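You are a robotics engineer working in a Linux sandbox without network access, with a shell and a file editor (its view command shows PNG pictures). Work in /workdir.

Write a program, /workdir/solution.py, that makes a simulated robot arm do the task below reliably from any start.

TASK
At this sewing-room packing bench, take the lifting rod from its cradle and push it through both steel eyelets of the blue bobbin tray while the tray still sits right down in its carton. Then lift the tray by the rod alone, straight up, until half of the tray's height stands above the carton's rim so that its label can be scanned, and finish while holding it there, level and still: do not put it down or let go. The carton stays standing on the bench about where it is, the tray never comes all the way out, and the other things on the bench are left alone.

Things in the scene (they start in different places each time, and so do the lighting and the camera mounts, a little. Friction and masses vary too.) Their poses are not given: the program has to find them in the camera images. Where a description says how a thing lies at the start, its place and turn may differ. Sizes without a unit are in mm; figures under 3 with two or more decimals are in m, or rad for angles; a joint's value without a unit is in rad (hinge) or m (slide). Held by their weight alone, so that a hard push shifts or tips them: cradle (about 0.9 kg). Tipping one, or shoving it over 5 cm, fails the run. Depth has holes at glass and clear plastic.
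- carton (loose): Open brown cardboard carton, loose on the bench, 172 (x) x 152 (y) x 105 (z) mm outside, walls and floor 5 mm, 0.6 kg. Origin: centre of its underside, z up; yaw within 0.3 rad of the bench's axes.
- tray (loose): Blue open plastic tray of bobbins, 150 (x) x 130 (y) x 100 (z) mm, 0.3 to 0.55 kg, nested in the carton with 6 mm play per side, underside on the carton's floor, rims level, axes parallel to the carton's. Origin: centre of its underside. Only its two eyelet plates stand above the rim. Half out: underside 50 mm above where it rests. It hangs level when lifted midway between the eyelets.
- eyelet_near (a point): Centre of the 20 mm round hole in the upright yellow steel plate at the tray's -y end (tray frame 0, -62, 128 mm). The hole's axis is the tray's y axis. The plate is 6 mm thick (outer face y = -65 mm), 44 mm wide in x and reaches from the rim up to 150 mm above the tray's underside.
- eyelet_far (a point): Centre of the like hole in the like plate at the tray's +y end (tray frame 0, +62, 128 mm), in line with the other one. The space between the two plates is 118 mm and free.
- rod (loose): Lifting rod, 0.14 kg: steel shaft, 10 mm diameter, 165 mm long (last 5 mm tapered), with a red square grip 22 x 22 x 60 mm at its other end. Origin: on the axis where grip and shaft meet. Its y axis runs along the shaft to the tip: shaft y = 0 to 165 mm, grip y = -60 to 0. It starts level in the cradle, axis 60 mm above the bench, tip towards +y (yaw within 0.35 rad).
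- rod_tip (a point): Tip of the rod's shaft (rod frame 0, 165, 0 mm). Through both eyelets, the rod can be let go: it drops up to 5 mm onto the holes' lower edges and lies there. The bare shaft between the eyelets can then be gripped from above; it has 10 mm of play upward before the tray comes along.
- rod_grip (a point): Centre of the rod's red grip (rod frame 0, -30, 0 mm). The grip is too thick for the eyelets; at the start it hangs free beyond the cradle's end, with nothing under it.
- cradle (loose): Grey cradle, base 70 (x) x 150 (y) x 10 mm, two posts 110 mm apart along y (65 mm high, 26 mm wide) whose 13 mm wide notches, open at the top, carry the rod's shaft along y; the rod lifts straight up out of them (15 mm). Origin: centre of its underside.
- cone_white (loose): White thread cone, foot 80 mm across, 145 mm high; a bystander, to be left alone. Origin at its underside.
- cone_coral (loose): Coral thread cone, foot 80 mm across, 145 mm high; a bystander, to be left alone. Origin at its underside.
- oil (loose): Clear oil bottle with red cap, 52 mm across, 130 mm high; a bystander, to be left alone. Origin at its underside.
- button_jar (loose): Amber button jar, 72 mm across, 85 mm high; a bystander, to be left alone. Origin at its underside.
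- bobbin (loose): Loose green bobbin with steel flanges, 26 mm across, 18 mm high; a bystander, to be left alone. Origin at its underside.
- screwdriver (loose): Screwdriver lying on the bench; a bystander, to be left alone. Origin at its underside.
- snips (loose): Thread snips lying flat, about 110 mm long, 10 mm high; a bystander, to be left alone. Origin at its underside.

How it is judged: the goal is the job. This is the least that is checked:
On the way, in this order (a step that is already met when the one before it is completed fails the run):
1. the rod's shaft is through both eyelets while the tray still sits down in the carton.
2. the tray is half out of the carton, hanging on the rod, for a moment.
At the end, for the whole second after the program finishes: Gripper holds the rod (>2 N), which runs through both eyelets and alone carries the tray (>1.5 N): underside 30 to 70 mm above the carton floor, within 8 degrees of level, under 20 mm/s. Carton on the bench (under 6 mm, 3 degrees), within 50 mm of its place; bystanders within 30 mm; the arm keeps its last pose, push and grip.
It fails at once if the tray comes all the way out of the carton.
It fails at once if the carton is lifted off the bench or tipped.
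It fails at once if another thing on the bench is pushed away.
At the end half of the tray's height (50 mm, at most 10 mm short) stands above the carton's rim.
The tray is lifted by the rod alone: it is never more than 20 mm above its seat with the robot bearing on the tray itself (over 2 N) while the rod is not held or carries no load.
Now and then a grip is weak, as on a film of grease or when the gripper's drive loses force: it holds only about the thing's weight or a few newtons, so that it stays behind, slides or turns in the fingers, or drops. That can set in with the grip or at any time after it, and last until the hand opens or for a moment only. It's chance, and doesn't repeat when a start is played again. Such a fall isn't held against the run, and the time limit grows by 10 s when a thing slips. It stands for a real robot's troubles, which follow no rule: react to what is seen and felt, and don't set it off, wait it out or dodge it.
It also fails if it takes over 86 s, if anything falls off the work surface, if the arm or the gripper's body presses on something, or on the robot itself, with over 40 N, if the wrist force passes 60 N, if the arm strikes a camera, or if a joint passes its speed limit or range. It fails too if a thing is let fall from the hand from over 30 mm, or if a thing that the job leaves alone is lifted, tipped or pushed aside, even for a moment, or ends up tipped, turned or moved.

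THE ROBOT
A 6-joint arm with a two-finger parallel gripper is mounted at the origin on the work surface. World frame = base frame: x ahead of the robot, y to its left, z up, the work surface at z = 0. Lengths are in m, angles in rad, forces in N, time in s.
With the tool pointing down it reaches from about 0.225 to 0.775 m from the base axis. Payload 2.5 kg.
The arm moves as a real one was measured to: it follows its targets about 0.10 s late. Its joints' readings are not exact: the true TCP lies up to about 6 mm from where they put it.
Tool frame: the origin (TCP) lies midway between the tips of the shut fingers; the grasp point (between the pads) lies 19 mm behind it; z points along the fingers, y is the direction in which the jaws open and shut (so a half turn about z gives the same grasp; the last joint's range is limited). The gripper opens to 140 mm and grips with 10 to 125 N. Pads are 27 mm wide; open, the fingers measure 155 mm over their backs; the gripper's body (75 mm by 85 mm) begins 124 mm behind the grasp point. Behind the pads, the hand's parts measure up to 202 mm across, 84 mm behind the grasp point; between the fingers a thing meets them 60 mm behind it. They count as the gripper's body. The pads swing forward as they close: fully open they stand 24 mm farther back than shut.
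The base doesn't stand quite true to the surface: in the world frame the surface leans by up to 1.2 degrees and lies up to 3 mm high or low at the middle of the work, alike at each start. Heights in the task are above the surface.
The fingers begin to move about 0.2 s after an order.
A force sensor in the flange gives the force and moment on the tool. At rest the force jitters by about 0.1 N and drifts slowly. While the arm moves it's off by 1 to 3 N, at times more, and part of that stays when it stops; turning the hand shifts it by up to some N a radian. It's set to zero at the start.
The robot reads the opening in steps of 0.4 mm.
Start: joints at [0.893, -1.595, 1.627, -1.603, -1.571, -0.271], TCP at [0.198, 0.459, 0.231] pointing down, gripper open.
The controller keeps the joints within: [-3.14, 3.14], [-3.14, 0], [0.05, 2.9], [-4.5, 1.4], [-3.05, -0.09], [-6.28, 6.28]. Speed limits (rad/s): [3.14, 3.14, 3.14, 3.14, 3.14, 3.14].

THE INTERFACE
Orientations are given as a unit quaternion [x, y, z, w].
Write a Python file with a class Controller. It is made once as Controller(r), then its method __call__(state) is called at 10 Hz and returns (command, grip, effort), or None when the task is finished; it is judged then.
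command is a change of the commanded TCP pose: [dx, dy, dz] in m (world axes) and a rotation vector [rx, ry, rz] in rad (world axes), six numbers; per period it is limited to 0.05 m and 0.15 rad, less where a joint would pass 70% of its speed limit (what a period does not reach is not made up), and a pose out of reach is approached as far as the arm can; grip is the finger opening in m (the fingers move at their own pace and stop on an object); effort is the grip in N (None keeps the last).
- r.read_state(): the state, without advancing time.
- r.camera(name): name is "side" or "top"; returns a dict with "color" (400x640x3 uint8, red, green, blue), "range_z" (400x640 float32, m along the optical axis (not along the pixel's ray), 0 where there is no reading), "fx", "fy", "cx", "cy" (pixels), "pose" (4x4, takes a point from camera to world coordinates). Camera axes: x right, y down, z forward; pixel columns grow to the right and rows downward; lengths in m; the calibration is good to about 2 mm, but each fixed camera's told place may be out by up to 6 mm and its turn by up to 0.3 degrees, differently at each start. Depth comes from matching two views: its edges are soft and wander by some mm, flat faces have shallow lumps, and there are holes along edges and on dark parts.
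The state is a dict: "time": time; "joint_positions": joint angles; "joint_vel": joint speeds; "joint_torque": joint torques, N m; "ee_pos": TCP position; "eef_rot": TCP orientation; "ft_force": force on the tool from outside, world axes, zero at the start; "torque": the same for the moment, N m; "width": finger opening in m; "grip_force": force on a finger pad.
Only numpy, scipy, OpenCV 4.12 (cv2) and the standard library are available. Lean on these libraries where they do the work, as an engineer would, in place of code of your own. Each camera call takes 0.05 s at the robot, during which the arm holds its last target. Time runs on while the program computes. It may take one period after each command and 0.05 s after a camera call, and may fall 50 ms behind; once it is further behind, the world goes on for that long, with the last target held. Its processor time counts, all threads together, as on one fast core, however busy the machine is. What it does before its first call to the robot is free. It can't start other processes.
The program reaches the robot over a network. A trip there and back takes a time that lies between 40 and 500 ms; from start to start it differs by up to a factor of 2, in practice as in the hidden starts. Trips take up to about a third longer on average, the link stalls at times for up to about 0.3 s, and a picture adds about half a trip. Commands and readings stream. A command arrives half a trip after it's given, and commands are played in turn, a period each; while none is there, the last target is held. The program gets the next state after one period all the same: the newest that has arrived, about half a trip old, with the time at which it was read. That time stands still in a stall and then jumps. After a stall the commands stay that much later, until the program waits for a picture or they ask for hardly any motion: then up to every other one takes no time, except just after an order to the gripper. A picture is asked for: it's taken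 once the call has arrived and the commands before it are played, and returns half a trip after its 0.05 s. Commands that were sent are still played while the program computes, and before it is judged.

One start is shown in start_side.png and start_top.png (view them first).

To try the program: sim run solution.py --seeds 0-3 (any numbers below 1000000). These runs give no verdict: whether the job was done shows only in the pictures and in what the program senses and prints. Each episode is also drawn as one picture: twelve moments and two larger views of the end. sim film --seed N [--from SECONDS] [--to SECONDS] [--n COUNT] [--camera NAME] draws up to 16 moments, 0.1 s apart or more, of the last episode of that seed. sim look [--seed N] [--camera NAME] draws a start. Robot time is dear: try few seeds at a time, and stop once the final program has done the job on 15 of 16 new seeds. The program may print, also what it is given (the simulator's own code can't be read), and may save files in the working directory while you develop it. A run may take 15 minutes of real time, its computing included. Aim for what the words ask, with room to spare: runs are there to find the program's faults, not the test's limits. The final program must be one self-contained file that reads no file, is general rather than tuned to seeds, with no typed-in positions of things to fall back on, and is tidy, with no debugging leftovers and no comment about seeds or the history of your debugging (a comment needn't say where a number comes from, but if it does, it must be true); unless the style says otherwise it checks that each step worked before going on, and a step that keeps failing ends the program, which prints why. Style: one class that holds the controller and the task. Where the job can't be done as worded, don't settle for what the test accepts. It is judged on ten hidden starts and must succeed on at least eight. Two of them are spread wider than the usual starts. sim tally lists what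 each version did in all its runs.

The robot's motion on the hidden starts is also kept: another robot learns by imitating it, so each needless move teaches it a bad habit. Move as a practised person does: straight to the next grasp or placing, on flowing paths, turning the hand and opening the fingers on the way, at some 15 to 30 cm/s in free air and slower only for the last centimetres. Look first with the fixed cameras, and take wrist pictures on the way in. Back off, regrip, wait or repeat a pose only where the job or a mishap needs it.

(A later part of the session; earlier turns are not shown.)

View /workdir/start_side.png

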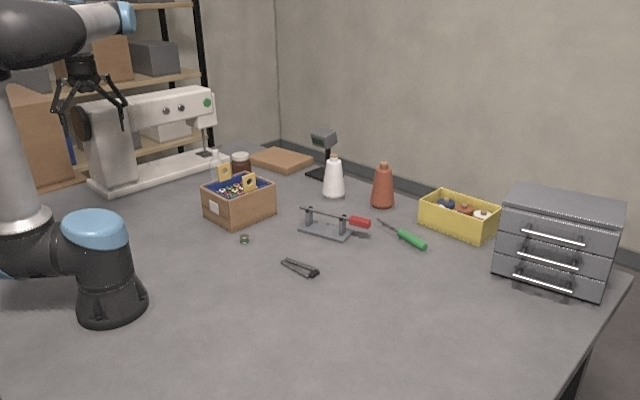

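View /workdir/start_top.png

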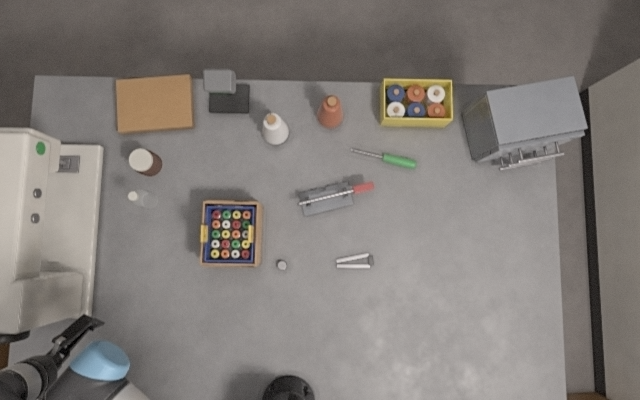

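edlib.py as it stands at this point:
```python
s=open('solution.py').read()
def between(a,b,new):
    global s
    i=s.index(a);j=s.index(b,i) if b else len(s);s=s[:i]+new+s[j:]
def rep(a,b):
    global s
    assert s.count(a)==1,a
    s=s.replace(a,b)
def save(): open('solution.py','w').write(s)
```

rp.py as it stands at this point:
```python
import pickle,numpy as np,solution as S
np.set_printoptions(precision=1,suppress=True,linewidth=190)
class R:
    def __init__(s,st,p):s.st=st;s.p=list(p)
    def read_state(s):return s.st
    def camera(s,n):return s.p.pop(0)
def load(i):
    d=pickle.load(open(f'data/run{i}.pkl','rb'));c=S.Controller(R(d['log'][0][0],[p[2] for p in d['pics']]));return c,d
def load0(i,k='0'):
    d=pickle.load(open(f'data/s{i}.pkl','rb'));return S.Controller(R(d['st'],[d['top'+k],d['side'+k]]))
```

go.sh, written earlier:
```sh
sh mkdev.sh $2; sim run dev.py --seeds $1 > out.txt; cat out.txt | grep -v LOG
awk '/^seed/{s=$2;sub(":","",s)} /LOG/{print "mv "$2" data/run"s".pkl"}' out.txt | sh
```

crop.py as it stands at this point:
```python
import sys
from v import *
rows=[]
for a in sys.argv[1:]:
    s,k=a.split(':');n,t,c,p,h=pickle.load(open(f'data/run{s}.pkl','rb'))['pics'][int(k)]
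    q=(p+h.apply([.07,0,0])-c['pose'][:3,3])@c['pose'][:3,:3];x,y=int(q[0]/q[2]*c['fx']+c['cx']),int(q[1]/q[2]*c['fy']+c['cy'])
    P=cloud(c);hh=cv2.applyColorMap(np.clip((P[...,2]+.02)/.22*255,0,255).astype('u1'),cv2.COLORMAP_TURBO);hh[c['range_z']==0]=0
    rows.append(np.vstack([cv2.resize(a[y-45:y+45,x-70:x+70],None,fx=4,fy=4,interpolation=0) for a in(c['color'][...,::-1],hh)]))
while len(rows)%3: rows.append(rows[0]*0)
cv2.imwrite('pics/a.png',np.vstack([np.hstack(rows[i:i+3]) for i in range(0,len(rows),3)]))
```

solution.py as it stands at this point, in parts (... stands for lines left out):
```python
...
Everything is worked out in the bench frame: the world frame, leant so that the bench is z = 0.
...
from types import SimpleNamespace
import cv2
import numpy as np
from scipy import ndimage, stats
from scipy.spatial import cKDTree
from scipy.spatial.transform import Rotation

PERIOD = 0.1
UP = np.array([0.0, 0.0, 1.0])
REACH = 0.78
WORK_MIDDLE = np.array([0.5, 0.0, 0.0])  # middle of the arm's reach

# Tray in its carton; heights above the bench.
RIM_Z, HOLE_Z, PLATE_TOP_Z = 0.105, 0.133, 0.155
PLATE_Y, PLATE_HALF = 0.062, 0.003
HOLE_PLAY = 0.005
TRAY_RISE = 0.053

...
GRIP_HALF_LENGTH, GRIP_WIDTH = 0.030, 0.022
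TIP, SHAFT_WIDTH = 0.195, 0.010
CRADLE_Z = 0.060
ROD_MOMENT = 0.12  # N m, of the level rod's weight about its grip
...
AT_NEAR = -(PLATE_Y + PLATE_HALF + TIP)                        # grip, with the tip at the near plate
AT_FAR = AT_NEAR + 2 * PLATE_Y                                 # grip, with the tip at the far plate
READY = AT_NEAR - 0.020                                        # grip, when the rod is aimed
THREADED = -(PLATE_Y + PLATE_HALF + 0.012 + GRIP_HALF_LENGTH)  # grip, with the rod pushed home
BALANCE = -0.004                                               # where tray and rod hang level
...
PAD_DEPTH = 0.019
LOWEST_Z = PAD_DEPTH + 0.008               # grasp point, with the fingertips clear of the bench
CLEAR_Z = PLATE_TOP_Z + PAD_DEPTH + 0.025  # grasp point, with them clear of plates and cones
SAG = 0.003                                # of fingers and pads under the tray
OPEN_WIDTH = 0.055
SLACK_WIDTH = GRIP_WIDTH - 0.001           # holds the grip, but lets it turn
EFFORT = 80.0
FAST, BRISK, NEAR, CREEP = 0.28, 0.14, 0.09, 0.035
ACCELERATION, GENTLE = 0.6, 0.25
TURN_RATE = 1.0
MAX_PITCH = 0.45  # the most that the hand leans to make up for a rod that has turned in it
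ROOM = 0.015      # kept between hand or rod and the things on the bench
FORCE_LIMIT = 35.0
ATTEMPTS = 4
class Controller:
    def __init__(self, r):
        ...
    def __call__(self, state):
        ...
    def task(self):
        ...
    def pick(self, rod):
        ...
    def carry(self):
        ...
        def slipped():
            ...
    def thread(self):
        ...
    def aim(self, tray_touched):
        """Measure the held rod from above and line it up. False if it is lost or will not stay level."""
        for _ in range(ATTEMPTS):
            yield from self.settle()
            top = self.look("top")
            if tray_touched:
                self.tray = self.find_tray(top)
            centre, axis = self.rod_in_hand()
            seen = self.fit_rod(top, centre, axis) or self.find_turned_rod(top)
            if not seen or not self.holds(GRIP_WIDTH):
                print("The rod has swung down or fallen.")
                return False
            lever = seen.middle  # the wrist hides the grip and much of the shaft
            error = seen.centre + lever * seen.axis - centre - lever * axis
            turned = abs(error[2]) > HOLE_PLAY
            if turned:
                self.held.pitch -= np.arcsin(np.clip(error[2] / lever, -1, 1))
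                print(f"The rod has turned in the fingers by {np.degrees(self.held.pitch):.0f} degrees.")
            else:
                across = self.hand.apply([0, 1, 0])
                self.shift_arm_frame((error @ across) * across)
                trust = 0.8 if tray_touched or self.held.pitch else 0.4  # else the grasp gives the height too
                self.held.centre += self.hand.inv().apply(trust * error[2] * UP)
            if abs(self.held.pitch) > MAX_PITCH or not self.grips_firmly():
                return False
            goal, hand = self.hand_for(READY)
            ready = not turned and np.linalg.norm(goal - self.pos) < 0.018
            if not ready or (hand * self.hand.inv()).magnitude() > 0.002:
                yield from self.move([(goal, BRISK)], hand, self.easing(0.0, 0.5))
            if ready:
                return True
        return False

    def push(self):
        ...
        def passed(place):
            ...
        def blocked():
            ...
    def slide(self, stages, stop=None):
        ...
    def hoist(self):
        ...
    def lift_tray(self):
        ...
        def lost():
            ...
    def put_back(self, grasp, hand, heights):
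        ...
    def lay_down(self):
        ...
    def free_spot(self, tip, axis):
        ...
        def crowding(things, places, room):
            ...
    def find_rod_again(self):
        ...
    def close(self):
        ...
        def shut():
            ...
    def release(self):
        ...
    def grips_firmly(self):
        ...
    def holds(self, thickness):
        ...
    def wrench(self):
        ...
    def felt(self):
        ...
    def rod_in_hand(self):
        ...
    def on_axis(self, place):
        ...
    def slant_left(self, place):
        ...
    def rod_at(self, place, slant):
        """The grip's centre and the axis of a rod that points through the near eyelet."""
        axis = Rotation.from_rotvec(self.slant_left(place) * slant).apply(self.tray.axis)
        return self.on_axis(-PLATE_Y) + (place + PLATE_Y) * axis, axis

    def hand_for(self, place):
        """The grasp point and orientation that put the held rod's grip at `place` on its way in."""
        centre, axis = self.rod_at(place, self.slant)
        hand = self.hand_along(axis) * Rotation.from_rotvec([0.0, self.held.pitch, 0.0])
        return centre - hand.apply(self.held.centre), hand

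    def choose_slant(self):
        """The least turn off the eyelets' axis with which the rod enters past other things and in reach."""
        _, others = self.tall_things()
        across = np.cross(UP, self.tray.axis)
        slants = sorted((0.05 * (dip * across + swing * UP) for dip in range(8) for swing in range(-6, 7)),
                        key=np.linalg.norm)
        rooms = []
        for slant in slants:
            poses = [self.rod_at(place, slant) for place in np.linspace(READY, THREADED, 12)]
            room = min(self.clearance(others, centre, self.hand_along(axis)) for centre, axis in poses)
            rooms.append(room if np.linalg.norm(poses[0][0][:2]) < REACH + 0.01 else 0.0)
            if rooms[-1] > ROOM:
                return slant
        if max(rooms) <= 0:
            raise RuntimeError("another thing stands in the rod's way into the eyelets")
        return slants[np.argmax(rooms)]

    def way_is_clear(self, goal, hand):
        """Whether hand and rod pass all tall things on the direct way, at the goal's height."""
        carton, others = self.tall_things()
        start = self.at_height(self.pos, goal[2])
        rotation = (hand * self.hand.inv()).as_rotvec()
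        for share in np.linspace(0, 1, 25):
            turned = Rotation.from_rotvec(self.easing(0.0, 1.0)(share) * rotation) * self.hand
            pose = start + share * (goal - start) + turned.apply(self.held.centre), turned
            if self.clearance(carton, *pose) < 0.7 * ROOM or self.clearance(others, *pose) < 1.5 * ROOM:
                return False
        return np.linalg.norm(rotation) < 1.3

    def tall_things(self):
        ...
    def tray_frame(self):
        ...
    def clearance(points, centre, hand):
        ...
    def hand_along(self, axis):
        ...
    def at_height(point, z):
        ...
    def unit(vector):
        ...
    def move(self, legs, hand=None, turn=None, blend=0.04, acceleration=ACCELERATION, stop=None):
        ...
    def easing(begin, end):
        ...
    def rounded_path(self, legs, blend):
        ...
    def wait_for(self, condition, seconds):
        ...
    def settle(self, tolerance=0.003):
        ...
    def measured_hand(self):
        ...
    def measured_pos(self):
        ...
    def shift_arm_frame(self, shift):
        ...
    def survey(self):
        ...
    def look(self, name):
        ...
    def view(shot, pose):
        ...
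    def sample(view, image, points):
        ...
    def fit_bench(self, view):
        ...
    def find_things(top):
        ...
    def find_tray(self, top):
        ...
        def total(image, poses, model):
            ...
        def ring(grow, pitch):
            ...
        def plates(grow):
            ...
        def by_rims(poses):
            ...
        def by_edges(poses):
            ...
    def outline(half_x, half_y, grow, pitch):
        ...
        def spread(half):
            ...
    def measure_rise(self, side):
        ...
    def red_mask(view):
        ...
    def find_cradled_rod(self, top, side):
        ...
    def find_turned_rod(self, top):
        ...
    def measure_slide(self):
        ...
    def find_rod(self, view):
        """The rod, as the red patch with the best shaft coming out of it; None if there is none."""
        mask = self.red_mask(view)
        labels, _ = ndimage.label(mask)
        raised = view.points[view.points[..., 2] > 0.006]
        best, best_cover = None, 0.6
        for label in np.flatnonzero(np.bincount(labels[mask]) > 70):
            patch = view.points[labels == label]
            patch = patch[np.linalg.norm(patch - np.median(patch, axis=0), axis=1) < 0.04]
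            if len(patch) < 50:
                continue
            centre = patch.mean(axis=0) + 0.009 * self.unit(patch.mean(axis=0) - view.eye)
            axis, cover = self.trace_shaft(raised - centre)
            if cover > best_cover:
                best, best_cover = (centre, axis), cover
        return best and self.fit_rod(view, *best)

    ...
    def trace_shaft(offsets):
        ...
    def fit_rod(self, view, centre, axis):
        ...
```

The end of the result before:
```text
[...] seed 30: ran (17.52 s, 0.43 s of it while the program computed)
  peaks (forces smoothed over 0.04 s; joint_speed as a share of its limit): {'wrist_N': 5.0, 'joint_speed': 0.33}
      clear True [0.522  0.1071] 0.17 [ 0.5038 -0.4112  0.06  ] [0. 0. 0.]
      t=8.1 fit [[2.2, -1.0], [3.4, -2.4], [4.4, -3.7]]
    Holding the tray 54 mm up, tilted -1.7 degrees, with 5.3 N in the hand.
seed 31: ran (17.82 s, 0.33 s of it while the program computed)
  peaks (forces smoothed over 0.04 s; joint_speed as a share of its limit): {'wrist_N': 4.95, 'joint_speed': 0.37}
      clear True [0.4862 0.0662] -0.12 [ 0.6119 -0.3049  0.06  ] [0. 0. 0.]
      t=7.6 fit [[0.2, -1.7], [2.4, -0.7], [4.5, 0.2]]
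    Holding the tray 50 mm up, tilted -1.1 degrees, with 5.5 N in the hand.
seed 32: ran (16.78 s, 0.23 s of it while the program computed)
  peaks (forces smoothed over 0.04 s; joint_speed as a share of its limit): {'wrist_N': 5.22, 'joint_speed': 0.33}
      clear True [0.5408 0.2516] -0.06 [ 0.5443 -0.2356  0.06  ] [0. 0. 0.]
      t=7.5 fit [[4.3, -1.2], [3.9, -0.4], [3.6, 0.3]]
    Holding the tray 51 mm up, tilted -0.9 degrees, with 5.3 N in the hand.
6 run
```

```bash
cd /workdir; python3 - <<'E'
from edlib import *
between("    def choose_slant","    def way_is_clear",'''    def choose_slant(self):
        """The least yaw off the eyelets' axis with which the rod enters past other things and in reach."""
        _, others = self.tall_things()
        slants = sorted(0.05 * np.arange(-9, 10), key=abs)
        rooms = []
        for slant in slants:
            poses = [self.rod_at(place, slant) for place in np.linspace(READY, THREADED, 12)]
            room = min(self.clearance(others, centre, self.hand_along(axis)) for centre, axis in poses)
            rooms.append(room if np.linalg.norm(poses[0][0][:2]) < FULL_STRETCH else 0.0)
            if rooms[-1] > ROOM:
                return slant
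        if max(rooms) <= 0:
            raise RuntimeError("another thing stands in the rod's way into the eyelets")
        return slants[np.argmax(rooms)]

''')
rep("self.slant_left(place) * slant)","self.slant_left(place) * slant * UP)")
rep("REACH = 0.78\n","REACH = 0.78\nFULL_STRETCH = 0.825                     # at the eyelets' height\n")
rep("lever = seen.middle  #","lever = max(seen.middle, TIP / 2)  #")
save()
E
cat > t7.py <<'E'
from rp import *
import cv2
from scipy import ndimage
def rep(c):
    top,side=c.survey();m=c.red_mask(top);L,_=ndimage.label(m);raised=top.points[top.points[...,2]>.006];o=[]
    for l in np.flatnonzero(np.bincount(L[m])>50):
        p=top.points[L==l];ce=p.mean(0)+.009*c.unit(p.mean(0)-top.eye);o.append((len(p),(ce*1e3).round().tolist(),round(float(c.trace_shaft(raised-ce)[1]),2)))
    return top,m,o
top,m,o=rep(load(29)[0]);print(o)
im=top.shot['color'][...,::-1].copy();h=cv2.applyColorMap(np.clip(np.nan_to_num(top.points[...,2])/.1*255,0,255).astype('u1'),cv2.COLORMAP_TURBO)
cv2.imwrite('pics/a.png',cv2.resize(np.hstack([a[100:300,220:480] for a in(im,h)]),None,fx=3.5,fy=3.5,interpolation=0))
for i in list(range(6))+list(range(9,27)): print(i,[(a,c) for a,b,c in rep(load0(i))[2]])
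E
python3 t7.py
```

View /workdir/pics/a.png

```text
[(102, [667.0, 303.0, 67.0], 0.3), (79, [659.0, 240.0, 71.0], 0.21), (69, [598.0, 253.0, 70.0], 0.23), (78, [590.0, 190.0, 70.0], 0.32), (196, [581.0, -351.0, 46.0], 0.55)]
0 [(78, 0.31), (79, 0.23), (70, 0.23), (71, 0.32), (210, 0.6)]
1 [(86, 0.32), (73, 0.24), (72, 0.24), (81, 0.3), (221, 0.49)]
2 [(77, 0.29), (73, 0.22), (70, 0.23), (201, 0.61), (67, 0.31)]
3 [(188, 0.59), (86, 0.31), (86, 0.28), (76, 0.27), (84, 0.31)]
4 [(101, 0.31), (86, 0.26), (84, 0.23), (179, 0.65), (83, 0.3)]
5 [(103, 0.32), (83, 0.24), (77, 0.24), (80, 0.3), (204, 0.53)]
9 [(71, 0.31), (64, 0.24), (66, 0.3), (56, 0.23), (212, 0.58)]
10 [(77, 0.3), (81, 0.23), (66, 0.24), (64, 0.3), (184, 0.63)]
11 [(167, 0.63), (86, 0.3), (65, 0.24), (63, 0.24), (65, 0.3)]
12 [(179, 0.63), (75, 0.29), (65, 0.26), (57, 0.22), (65, 0.31)]
13 [(69, 0.31), (64, 0.22), (177, 0.67), (66, 0.24), (67, 0.28)]
14 [(191, 0.64), (109, 0.28), (90, 0.21), (87, 0.22), (77, 0.28)]
15 [(70, 0.32), (65, 0.22), (61, 0.24), (158, 0.61), (68, 0.3)]
16 [(89, 0.28), (64, 0.24), (65, 0.25), (175, 0.65), (67, 0.29)]
17 [(81, 0.31), (76, 0.28), (78, 0.25), (76, 0.29), (206, 0.56)]
18 [(189, 0.58), (66, 0.32), (70, 0.22), (65, 0.23), (55, 0.31)]
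19 [(75, 0.31), (68, 0.26), (69, 0.28), (66, 0.29), (170, 0.63)]
20 [(178, 0.66), (81, 0.3), (79, 0.24), (75, 0.23), (92, 0.29)]
21 [(65, 0.31), (69, 0.26), (67, 0.24), (75, 0.3), (192, 0.62)]
22 [(85, 0.24), (80, 0.3), (75, 0.3), (82, 0.23), (219, 0.63)]
23 [(91, 0.33), (80, 0.27), (70, 0.27), (53, 0.28), (184, 0.66)]
24 [(233, 0.55), (111, 0.3), (89, 0.22), (86, 0.23), (91, 0.3)]
25 [(92, 0.28), (86, 0.21), (78, 0.25), (68, 0.3), (180, 0.63)]
26 [(90, 0.29), (81, 0.34), (74, 0.25), (78, 0.28), (187, 0.61)]
```

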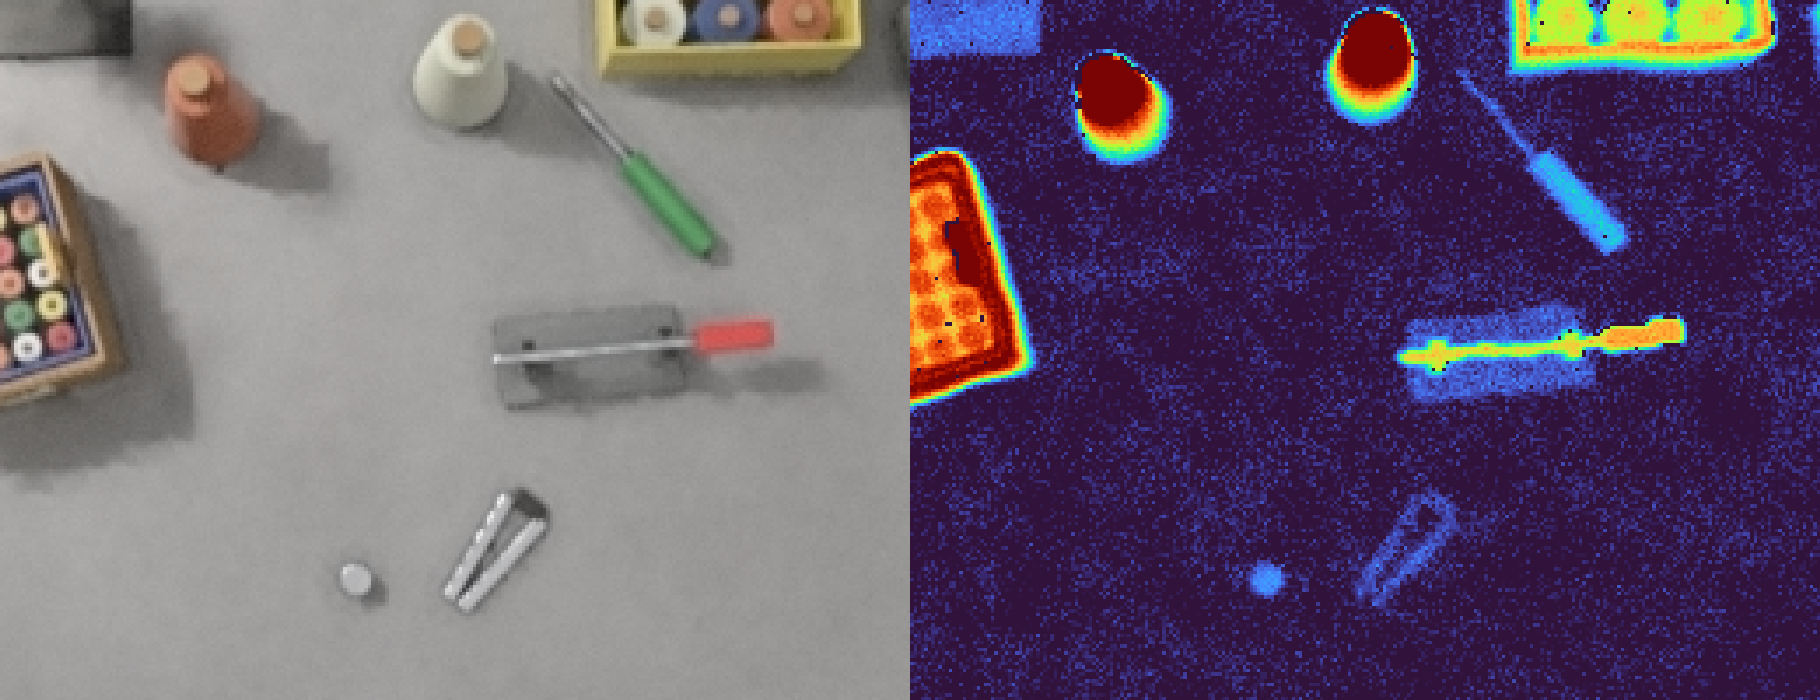

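```bash
cd /workdir; python3 - <<'E'
from edlib import *
rep("None, 0.6","None, 0.42")
between("            patch = view.points[labels == label]","            axis, cover = self.trace_shaft(raised",'''            surface = np.median(view.points[labels == label], axis=0)
            centre = surface + 0.009 * self.unit(surface - view.eye)
''')
save()
E
sed -i 's/p.mean(0)/np.median(p,0)/g' t7.py; python3 t7.py | python3 -c "
import sys,re
print([sorted(map(float,re.findall(r'(0\.\d+)\)',l)))[-2:] for l in sys.stdin])"; sh go.sh 9;sh go.sh 29; sed -n 1,400p solution.py
```

```text
[[0.31, 0.58], [0.33, 0.65], [0.32, 0.6], [0.31, 0.66], [0.31, 0.63], [0.3, 0.68], [0.31, 0.67], [0.31, 0.67], [0.3, 0.63], [0.3, 0.66], [0.31, 0.65], [0.3, 0.67], [0.3, 0.61], [0.32, 0.65], [0.3, 0.7], [0.31, 0.63], [0.32, 0.63], [0.3, 0.66], [0.3, 0.67], [0.32, 0.63], [0.31, 0.68], [0.33, 0.65], [0.31, 0.66], [0.29, 0.61], [0.32, 0.65]]
seed 9: ran (19.31 s, 0.33 s of it while the program computed)
  peaks (forces smoothed over 0.04 s; joint_speed as a share of its limit): {'wrist_N': 6.19, 'joint_speed': 0.36}
  printed:
      clear False [0.661  0.1572] -0.39 [ 0.382  -0.2573  0.06  ] 0.2
      t=9.0 fit [[11.0, -1.6], [10.0, -2.0], [9.1, -2.3]]
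    Holding the tray 52 mm up, tilted -0.0 degrees, with 5.7 N in the hand.
seed 9 drawn, picture: /workdir/pics/film_59_9.png
1 run
seed 29: ran (18.18 s, 0.4 s of it while the program computed)
  peaks (forces smoothed over 0.04 s; joint_speed as a share of its limit): {'wrist_N': 5.86, 'joint_speed': 0.33}
  printed:
      clear True [0.6288 0.2416] -0.27 [ 0.5811 -0.3487  0.06  ] 0.0
      t=8.2 fit [[-1.3, -9.5], [2.6, -13.6], [6.3, -17.4]]
    The rod has turned in the fingers by 6 degrees.
      t=8.9 fit [[0.3, -2.6], [3.3, -1.8], [6.1, -1.0]]
    Holding the tray 52 mm up, tilted -2.3 degrees, with 6.0 N in the hand.
seed 29 drawn, picture: /workdir/pics/film_60_29.png
1 run
"""Thread the lifting rod through the tray's eyelets and hold the tray half out of its carton.

Everything is worked out in the bench frame: the world frame, leant so that the bench is z = 0.
The cameras' and the arm's errors are larger than the play in the eyelets, so the rod is measured
again in the hand, just before the near eyelet, by the camera that measured the tray.
"""
from types import SimpleNamespace

import cv2
import numpy as np
from scipy import ndimage, stats
from scipy.spatial import cKDTree
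from scipy.spatial.transform import Rotation

PERIOD = 0.1
UP = np.array([0.0, 0.0, 1.0])
REACH = 0.78
FULL_STRETCH = 0.825                     # at the eyelets' height
WORK_MIDDLE = np.array([0.5, 0.0, 0.0])  # middle of the arm's reach

# Tray in its carton; heights above the bench.
RIM_Z, HOLE_Z, PLATE_TOP_Z = 0.105, 0.133, 0.155
PLATE_Y, PLATE_HALF = 0.062, 0.003
HOLE_PLAY = 0.005
TRAY_RISE = 0.053

# Rod; lengths from the centre of its grip.
GRIP_HALF_LENGTH, GRIP_WIDTH = 0.030, 0.022
TIP, SHAFT_WIDTH = 0.195, 0.010
CRADLE_Z = 0.060
ROD_MOMENT = 0.12  # N m, of the level rod's weight about its grip

# Places along the eyelets' axis, from the middle of the tray.
AT_NEAR = -(PLATE_Y + PLATE_HALF + TIP)                        # grip, with the tip at the near plate
AT_FAR = AT_NEAR + 2 * PLATE_Y                                 # grip, with the tip at the far plate
READY = AT_NEAR - 0.020                                        # grip, when the rod is aimed
THREADED = -(PLATE_Y + PLATE_HALF + 0.012 + GRIP_HALF_LENGTH)  # grip, with the rod pushed home
BALANCE = -0.004                                               # where tray and rod hang level

# Hand and motion.
PAD_DEPTH = 0.019
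LOWEST_Z = PAD_DEPTH + 0.008               # grasp point, with the fingertips clear of the bench
CLEAR_Z = PLATE_TOP_Z + PAD_DEPTH + 0.025  # grasp point, with them clear of plates and cones
SAG = 0.003                                # of fingers and pads under the tray
OPEN_WIDTH = 0.055
SLACK_WIDTH = GRIP_WIDTH - 0.001           # holds the grip, but lets it turn
EFFORT = 80.0
FAST, BRISK, NEAR, CREEP = 0.28, 0.14, 0.09, 0.035
ACCELERATION, GENTLE = 0.6, 0.25
TURN_RATE = 1.0
MAX_PITCH = 0.45  # the most that the hand leans to make up for a rod that has turned in it
ROOM = 0.015      # kept between hand or rod and the things on the bench
FORCE_LIMIT = 35.0
ATTEMPTS = 4


class Controller:
    def __init__(self, r):
        self.r = r
        self.state = r.read_state()
        self.grip = self.state["width"]
        self.steps = self.task()

    def __call__(self, state):
        self.state = state
        try:
            return next(self.steps), self.grip, EFFORT
        except StopIteration:
            return None
        except RuntimeError as reason:
            print(f"Giving up: {reason}")
            return None

    # ------------------------------------------------------------------ task

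    def task(self):
        """The whole job, as a generator of commands."""
        top, side = self.survey()
        self.tray = self.find_tray(top)
        self.things = self.find_things(top)
        self.slant = self.choose_slant()
        rod = self.cradle = self.find_cradled_rod(top, side)
        for _ in range(ATTEMPTS):
            if (yield from self.pick(rod)) and (yield from self.thread()):
                break
            if self.holds(GRIP_WIDTH):
                yield from self.lay_down()
            rod = yield from self.find_rod_again()
        else:
            raise RuntimeError("the rod could not be pushed through the eyelets")
        yield from self.hoist()

    def pick(self, rod):
        """Take the rod by its grip and carry it towards the near eyelet. False if it is lost."""
        grasp = self.at_height(rod.centre, max(rod.centre[2], LOWEST_Z + 0.014 * abs(rod.axis[2])))
        hand = self.hand_along(rod.axis)
        self.grip = OPEN_WIDTH
        above = self.at_height(grasp, CLEAR_Z + 0.01)
        yield from self.move([(above, FAST), (grasp + 0.025 * UP, FAST), (grasp, NEAR)],
                             hand, self.easing(0.0, 0.7), blend=0.15)
        self.held = SimpleNamespace(centre=hand.inv().apply(rod.centre - grasp), pitch=0.0)
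        for _ in range(ATTEMPTS):
            if (yield from self.close()) and self.holds(GRIP_WIDTH) and (yield from self.carry()):
                return True
            if not self.holds(GRIP_WIDTH):
                print("The rod is not in the hand.")
                return False
            if np.linalg.norm(self.measured_pos() - grasp) > 0.04:
                print("The grip has weakened on the way; looking at the rod.")
                return True
            print("The grip does not carry the rod; gripping again.")
            yield from self.put_back(grasp, hand, (0.012,))
        raise RuntimeError("the rod keeps slipping in the fingers")

    def carry(self):
        """Lift the rod and swing it to the near eyelet. False if its weight does not come along."""
        centre, axis = self.rod_in_hand()
        to_hole = self.on_axis(-PLATE_Y) - centre
        if to_hole @ axis < TIP and np.linalg.norm(np.cross(to_hole, axis)) < 0.012:
            yield from self.move([(self.pos - (TIP + 0.02 - to_hole @ axis) * axis, NEAR)])
        start, moments = self.pos, []

        def slipped():
            if 0.005 < self.measured_pos()[2] - start[2] < 0.030:
                moments.append(self.felt().moment)
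                if np.mean(moments) < 0.35 * ROD_MOMENT:
                    return True
            return not (self.holds(GRIP_WIDTH) and self.grips_firmly())

        goal, hand = self.hand_for(READY)
        cruise = max(goal[2] + (0.0 if self.way_is_clear(goal, hand) else CLEAR_Z - HOLE_Z), start[2] + 0.06)
        up, down = cruise - start[2], cruise - goal[2]
        way = up + np.linalg.norm((goal - start)[:2]) + down
        legs = [(start + 0.035 * UP, NEAR), (start + up * UP, FAST)]
        if down > 0:
            legs.append((goal + down * UP, FAST))
        turn = self.easing(0.85 * up / way, 1 - 0.7 * down / way)
        return (yield from self.move(legs + [(goal, FAST)], hand, turn, blend=0.07, stop=slipped))

    def thread(self):
        """Aim the rod and push it through both eyelets. False if it has to be gripped afresh."""
        for attempt in range(ATTEMPTS):
            if not (yield from self.aim(tray_touched=attempt > 0)):
                return False
            arrived = yield from self.push()
            slid = self.measure_slide() > 0.014
            if arrived and not slid:
                return True
            if not self.holds(GRIP_WIDTH):
                print("The rod has left the fingers on its way in.")
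                return False
            print("The rod did not go through; drawing it back.")
            yield from self.slide([(READY, NEAR)])
            if slid:
                return False
        return False

    def aim(self, tray_touched):
        """Measure the held rod from above and line it up. False if it is lost or will not stay level."""
        for _ in range(ATTEMPTS):
            yield from self.settle()
            top = self.look("top")
            if tray_touched:
                self.tray = self.find_tray(top)
            centre, axis = self.rod_in_hand()
            seen = self.fit_rod(top, centre, axis) or self.find_turned_rod(top)
            if not seen or not self.holds(GRIP_WIDTH):
                print("The rod has swung down or fallen.")
                return False
            lever = max(seen.middle, TIP / 2)  # the wrist hides the grip and much of the shaft
            error = seen.centre + lever * seen.axis - centre - lever * axis
            turned = abs(error[2]) > HOLE_PLAY
            if turned:
                self.held.pitch -= np.arcsin(np.clip(error[2] / lever, -1, 1))
                print(f"The rod has turned in the fingers by {np.degrees(self.held.pitch):.0f} degrees.")
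            else:
                across = self.hand.apply([0, 1, 0])
                self.shift_arm_frame((error @ across) * across)
                trust = 0.8 if tray_touched or self.held.pitch else 0.4  # else the grasp gives the height too
                self.held.centre += self.hand.inv().apply(trust * error[2] * UP)
            if abs(self.held.pitch) > MAX_PITCH or not self.grips_firmly():
                return False
            goal, hand = self.hand_for(READY)
            ready = not turned and np.linalg.norm(goal - self.pos) < 0.018
            if not ready or (hand * self.hand.inv()).magnitude() > 0.002:
                yield from self.move([(goal, BRISK)], hand, self.easing(0.0, 0.5))
            if ready:
                return True
        return False

    def push(self):
        """Push the rod home, slowly where the tip passes a plate. False if it does not get there."""
        def passed(place):
            return (self.measured_pos() - self.hand_for(place + 0.008)[0]) @ self.tray.axis > 0

        def blocked():
            felt = self.felt()
            return felt.push > 4.0 or (felt.push > 1.2 and felt.moment > 0.28) or not self.holds(GRIP_WIDTH)

        self.state = self.r.read_state()
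        self.tare = self.wrench()
        stages = [(AT_NEAR - 0.010, CREEP), (AT_NEAR + 0.014, CREEP), (AT_FAR - 0.006, BRISK),
                  (AT_FAR + 0.014, CREEP), (THREADED, NEAR)]
        if (yield from self.slide(stages, lambda: blocked() or not (self.grips_firmly() or passed(AT_FAR)))):
            return True
        if self.grips_firmly() or not passed(AT_NEAR) or not self.holds(GRIP_WIDTH):
            return False
        print("The grip has weakened; levering the tip up over the near eyelet.")
        self.grip = SLACK_WIDTH
        self.held.centre += self.hand.inv().apply(1.5 * HOLE_PLAY * UP)
        yield from self.slide([(AT_FAR - 0.012, NEAR)])
        yield from self.settle()
        return (yield from self.slide([(THREADED, CREEP)], blocked))

    def slide(self, stages, stop=None):
        """Lead the rod along its way through the near eyelet, by (place of the grip, speed) stages."""
        places = [-PLATE_Y - np.linalg.norm(self.rod_in_hand()[0] - self.on_axis(-PLATE_Y))]
        legs = []
        for end, speed in stages:
            for place in np.linspace(places[-1], end, int(abs(end - places[-1]) / 0.012) + 2)[1:]:
                places.append(place)
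                legs.append((self.hand_for(place)[0], speed))
        corners = [self.pos] + [point for point, _ in legs]
        way = np.r_[0, np.cumsum(np.linalg.norm(np.diff(corners, axis=0), axis=1) + 1e-9)]
        turned = abs(self.slant_left(np.array(places)) - self.slant_left(places[0])) + 1e-6 * way
        return (yield from self.move(legs, self.hand_for(places[-1])[1],
                                     lambda share: np.interp(share, way / way[-1], turned / turned[-1]),
                                     acceleration=GENTLE, stop=stop))

    def hoist(self):
        """Let go of the grip, take the shaft between the eyelets and lift the tray half out."""
        grasp, hand = self.on_axis(BALANCE) - HOLE_PLAY * UP, self.hand_along(self.tray.axis)
        yield from self.release()
        yield from self.move([(self.at_height(self.pos, CLEAR_Z), FAST), (self.at_height(grasp, CLEAR_Z), FAST),
                              (grasp + 0.02 * UP, FAST), (grasp, NEAR)], hand)
        for _ in range(ATTEMPTS):
            if (yield from self.close()) and self.holds(SHAFT_WIDTH) and (yield from self.lift_tray()):
                return
            print("The tray does not hang properly on the rod; gripping again.")
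            if not self.holds(SHAFT_WIDTH):
                yield from self.release()
            yield from self.put_back(grasp, hand, (PAD_DEPTH + 0.002, 2 * HOLE_PLAY + 0.002))
        raise RuntimeError("the tray could not be lifted by the rod")

    def lift_tray(self):
        """Lift straight up, then check and if need be trim height and tilt. False if the grip fails."""
        firm = [True]

        def lost():
            firm.append(self.grips_firmly())
            return not (self.holds(SHAFT_WIDTH) and any(firm[-3:]))

        missing, tilt = 2 * HOLE_PLAY + SAG + TRAY_RISE, 0.0
        for _ in range(3):
            hand = Rotation.from_rotvec(tilt * np.cross(UP, self.tray.axis)) * self.hand
            if not (yield from self.move([(self.pos + missing * UP, NEAR)], hand, acceleration=GENTLE, stop=lost)):
                return False
            yield from self.settle()
            rise, tilt = self.measure_rise(self.look("side"))
            yield np.zeros(6)
            missing = TRAY_RISE - rise
            carried = self.holds(SHAFT_WIDTH) and self.grips_firmly() and self.felt().load > 2.0
            if not carried or abs(tilt) > np.radians(10) or abs(missing) > 0.015:
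                return False
            if abs(missing) < 0.007 and abs(tilt) < np.radians(4):
                print(f"Holding the tray {1000 * rise:.0f} mm up, tilted {np.degrees(tilt):.1f} degrees, "
                      f"with {self.felt().load:.1f} N in the hand.")
                return True
        return False

    # ------------------------------------------------------------------ mishaps

    def put_back(self, grasp, hand, heights):
        """Return to a failed grasp with open fingers.

        The rod may have sunk in them, so they open at the first of `heights` at which no tray hangs on it.
        """
        for height in heights:
            if self.pos[2] > grasp[2] + height and self.grip < OPEN_WIDTH:
                legs = [(self.at_height(grasp, self.pos[2]), NEAR), (grasp + height * UP, NEAR)]
                yield from self.move(legs, hand, self.easing(0.0, 0.4), blend=0.01, acceleration=GENTLE)
                yield from self.settle()
            if self.felt().load < 3.0:
                break
        yield from self.release()
        yield from self.move([(grasp, NEAR)], hand)

    def lay_down(self):
        """Lay a rod that has turned in the fingers on free bench, lowering the hand about its tip."""
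        axis = np.cross(UP, self.hand.apply([0, 1, 0]))
        heights = np.array([self.pos[2], LOWEST_Z + 0.6 * max(self.held.centre[2], 0.0)])
        steepest, lowest = np.arcsin(np.minimum(heights / TIP, 0.9))
        tip = self.free_spot(self.pos + TIP * np.cos(steepest) * axis, axis)
        arc = [tip + TIP * (np.sin(angle) * UP - np.cos(angle) * axis) for angle in np.linspace(steepest, lowest, 5)]
        if self.grips_firmly():
            self.grip = SLACK_WIDTH
        yield from self.move([(point, BRISK) for point in arc[:-1]] + [(arc[-1], NEAR)], self.hand_along(axis),
                             stop=lambda: not self.holds(GRIP_WIDTH))

    def free_spot(self, tip, axis):
        """The nearest place for the tip that leaves room for rod and hand, and that it can be trailed to."""
        offsets = self.things - self.cradle.centre
        on_cradle = ((abs(offsets @ self.cradle.axis - 0.08) < 0.125)
                     & (abs(offsets @ np.cross(self.cradle.axis, UP)) < 0.045))

        def crowding(things, places, room):
            distance = cKDTree(things[:, :2]).query(places[..., :2], distance_upper_bound=room)[0]
            return np.maximum(room - distance.min(axis=0), 0)

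        shifts = 0.015 * (np.indices((33, 33, 1)).reshape(3, -1).T - [16, 16, 0])
        tips = self.at_height(tip, 0.0) + shifts
        grips = tips - TIP * axis
        share = np.linspace(0, 1, 12)[:, None, None]
        tall = self.things[self.things[:, 2] > 0.08]
        trouble = (crowding(self.things, grips + share * TIP * axis, 0.025)
                   + crowding(self.things, grips[None], 0.06)
                   + crowding(tall, grips - share * shifts, 0.10)
                   + crowding(tall, tips - share * shifts, 0.06)
                   + crowding(self.things[~on_cradle], tips - share * shifts, 0.025)
                   + np.maximum(abs(np.linalg.norm(grips, axis=1) - 0.52) - 0.2, 0))
        return tips[np.argmin(np.linalg.norm(shifts, axis=1) + 30 * trouble)]

    def find_rod_again(self):
        """Swing the arm out of the top camera's way and find where the rod lies."""
        yield from self.release()
        high = self.at_height(self.pos, CLEAR_Z + 0.03)
        aside = Rotation.from_rotvec(-0.35 * UP).apply(0.45 * self.unit(self.at_height(high, 0.0)))
        yield from self.move([(high, FAST), (self.at_height(aside, high[2]), FAST)])
        top = self.look("top")
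        self.tray = self.find_tray(top)
        rod = self.find_rod(top) or self.find_rod(self.look("side"))
        if not rod:
            raise RuntimeError("the rod is lost from sight")
        return rod

    # ------------------------------------------------------------------ hand

    def close(self):
        """Shut the fingers and zero the force readings on the way. True if they grip firmly."""
        self.grip = 0.0
        readings = [self.wrench()]

        def shut():
            if self.state["width"] > GRIP_WIDTH + 0.015:
                readings.append(self.wrench())
            return self.grips_firmly() or self.state["width"] < 0.001

        yield from self.wait_for(shut, 1.5)
        self.tare = np.median(readings[-5:], axis=0)
        return self.grips_firmly()

    def release(self):
        self.grip = OPEN_WIDTH
        yield from self.wait_for(lambda: self.state["width"] > GRIP_WIDTH + 0.004
                                 and self.state["grip_force"] < 1.0, 1.5)

    def grips_firmly(self):
        return self.state["grip_force"] > 0.5 * EFFORT

    def holds(self, thickness):
        """Whether the opening fits a part this thick; the pads give by some millimetres."""
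        return -0.007 < self.state["width"] - thickness < 0.010

    def wrench(self):
        return np.array([self.state["ft_force"], self.state["torque"]])

    def felt(self):
        """What the held thing does to the hand: its weight, its push back and its tip-down moment."""
        force, torque = self.lean.inv().apply(self.wrench() - self.tare)
        along, jaws, _ = self.hand.as_matrix().T
        return SimpleNamespace(load=-force[2], push=-force @ along, moment=-torque @ jaws)

    def rod_in_hand(self):
        """The grip's centre and the rod's axis, from how the rod is believed to sit in the hand."""
        axis = [np.cos(self.held.pitch), 0.0, np.sin(self.held.pitch)]
        return self.pos + self.hand.apply(self.held.centre), self.hand.apply(axis)

    # ------------------------------------------------------------------ planning

    def on_axis(self, place):
        return self.tray.centre + HOLE_Z * UP + place * self.tray.axis

    def slant_left(self, place):
        """The share of the entry slant that is left; it is gone before the tip reaches the far plate."""
        return 1 - self.easing(AT_NEAR + 0.030, AT_FAR - 0.008)(place)

    def rod_at(self, place, slant):
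        """The grip's centre and the axis of a rod that points through the near eyelet."""
        axis = Rotation.from_rotvec(self.slant_left(place) * slant * UP).apply(self.tray.axis)
        return self.on_axis(-PLATE_Y) + (place + PLATE_Y) * axis, axis

    def hand_for(self, place):
        """The grasp point and orientation that put the held rod's grip at `place` on its way in."""
        centre, axis = self.rod_at(place, self.slant)
        hand = self.hand_along(axis) * Rotation.from_rotvec([0.0, self.held.pitch, 0.0])
        return centre - hand.apply(self.held.centre), hand

    def choose_slant(self):
        """The least yaw off the eyelets' axis with which the rod enters past other things and in reach."""
        _, others = self.tall_things()
```

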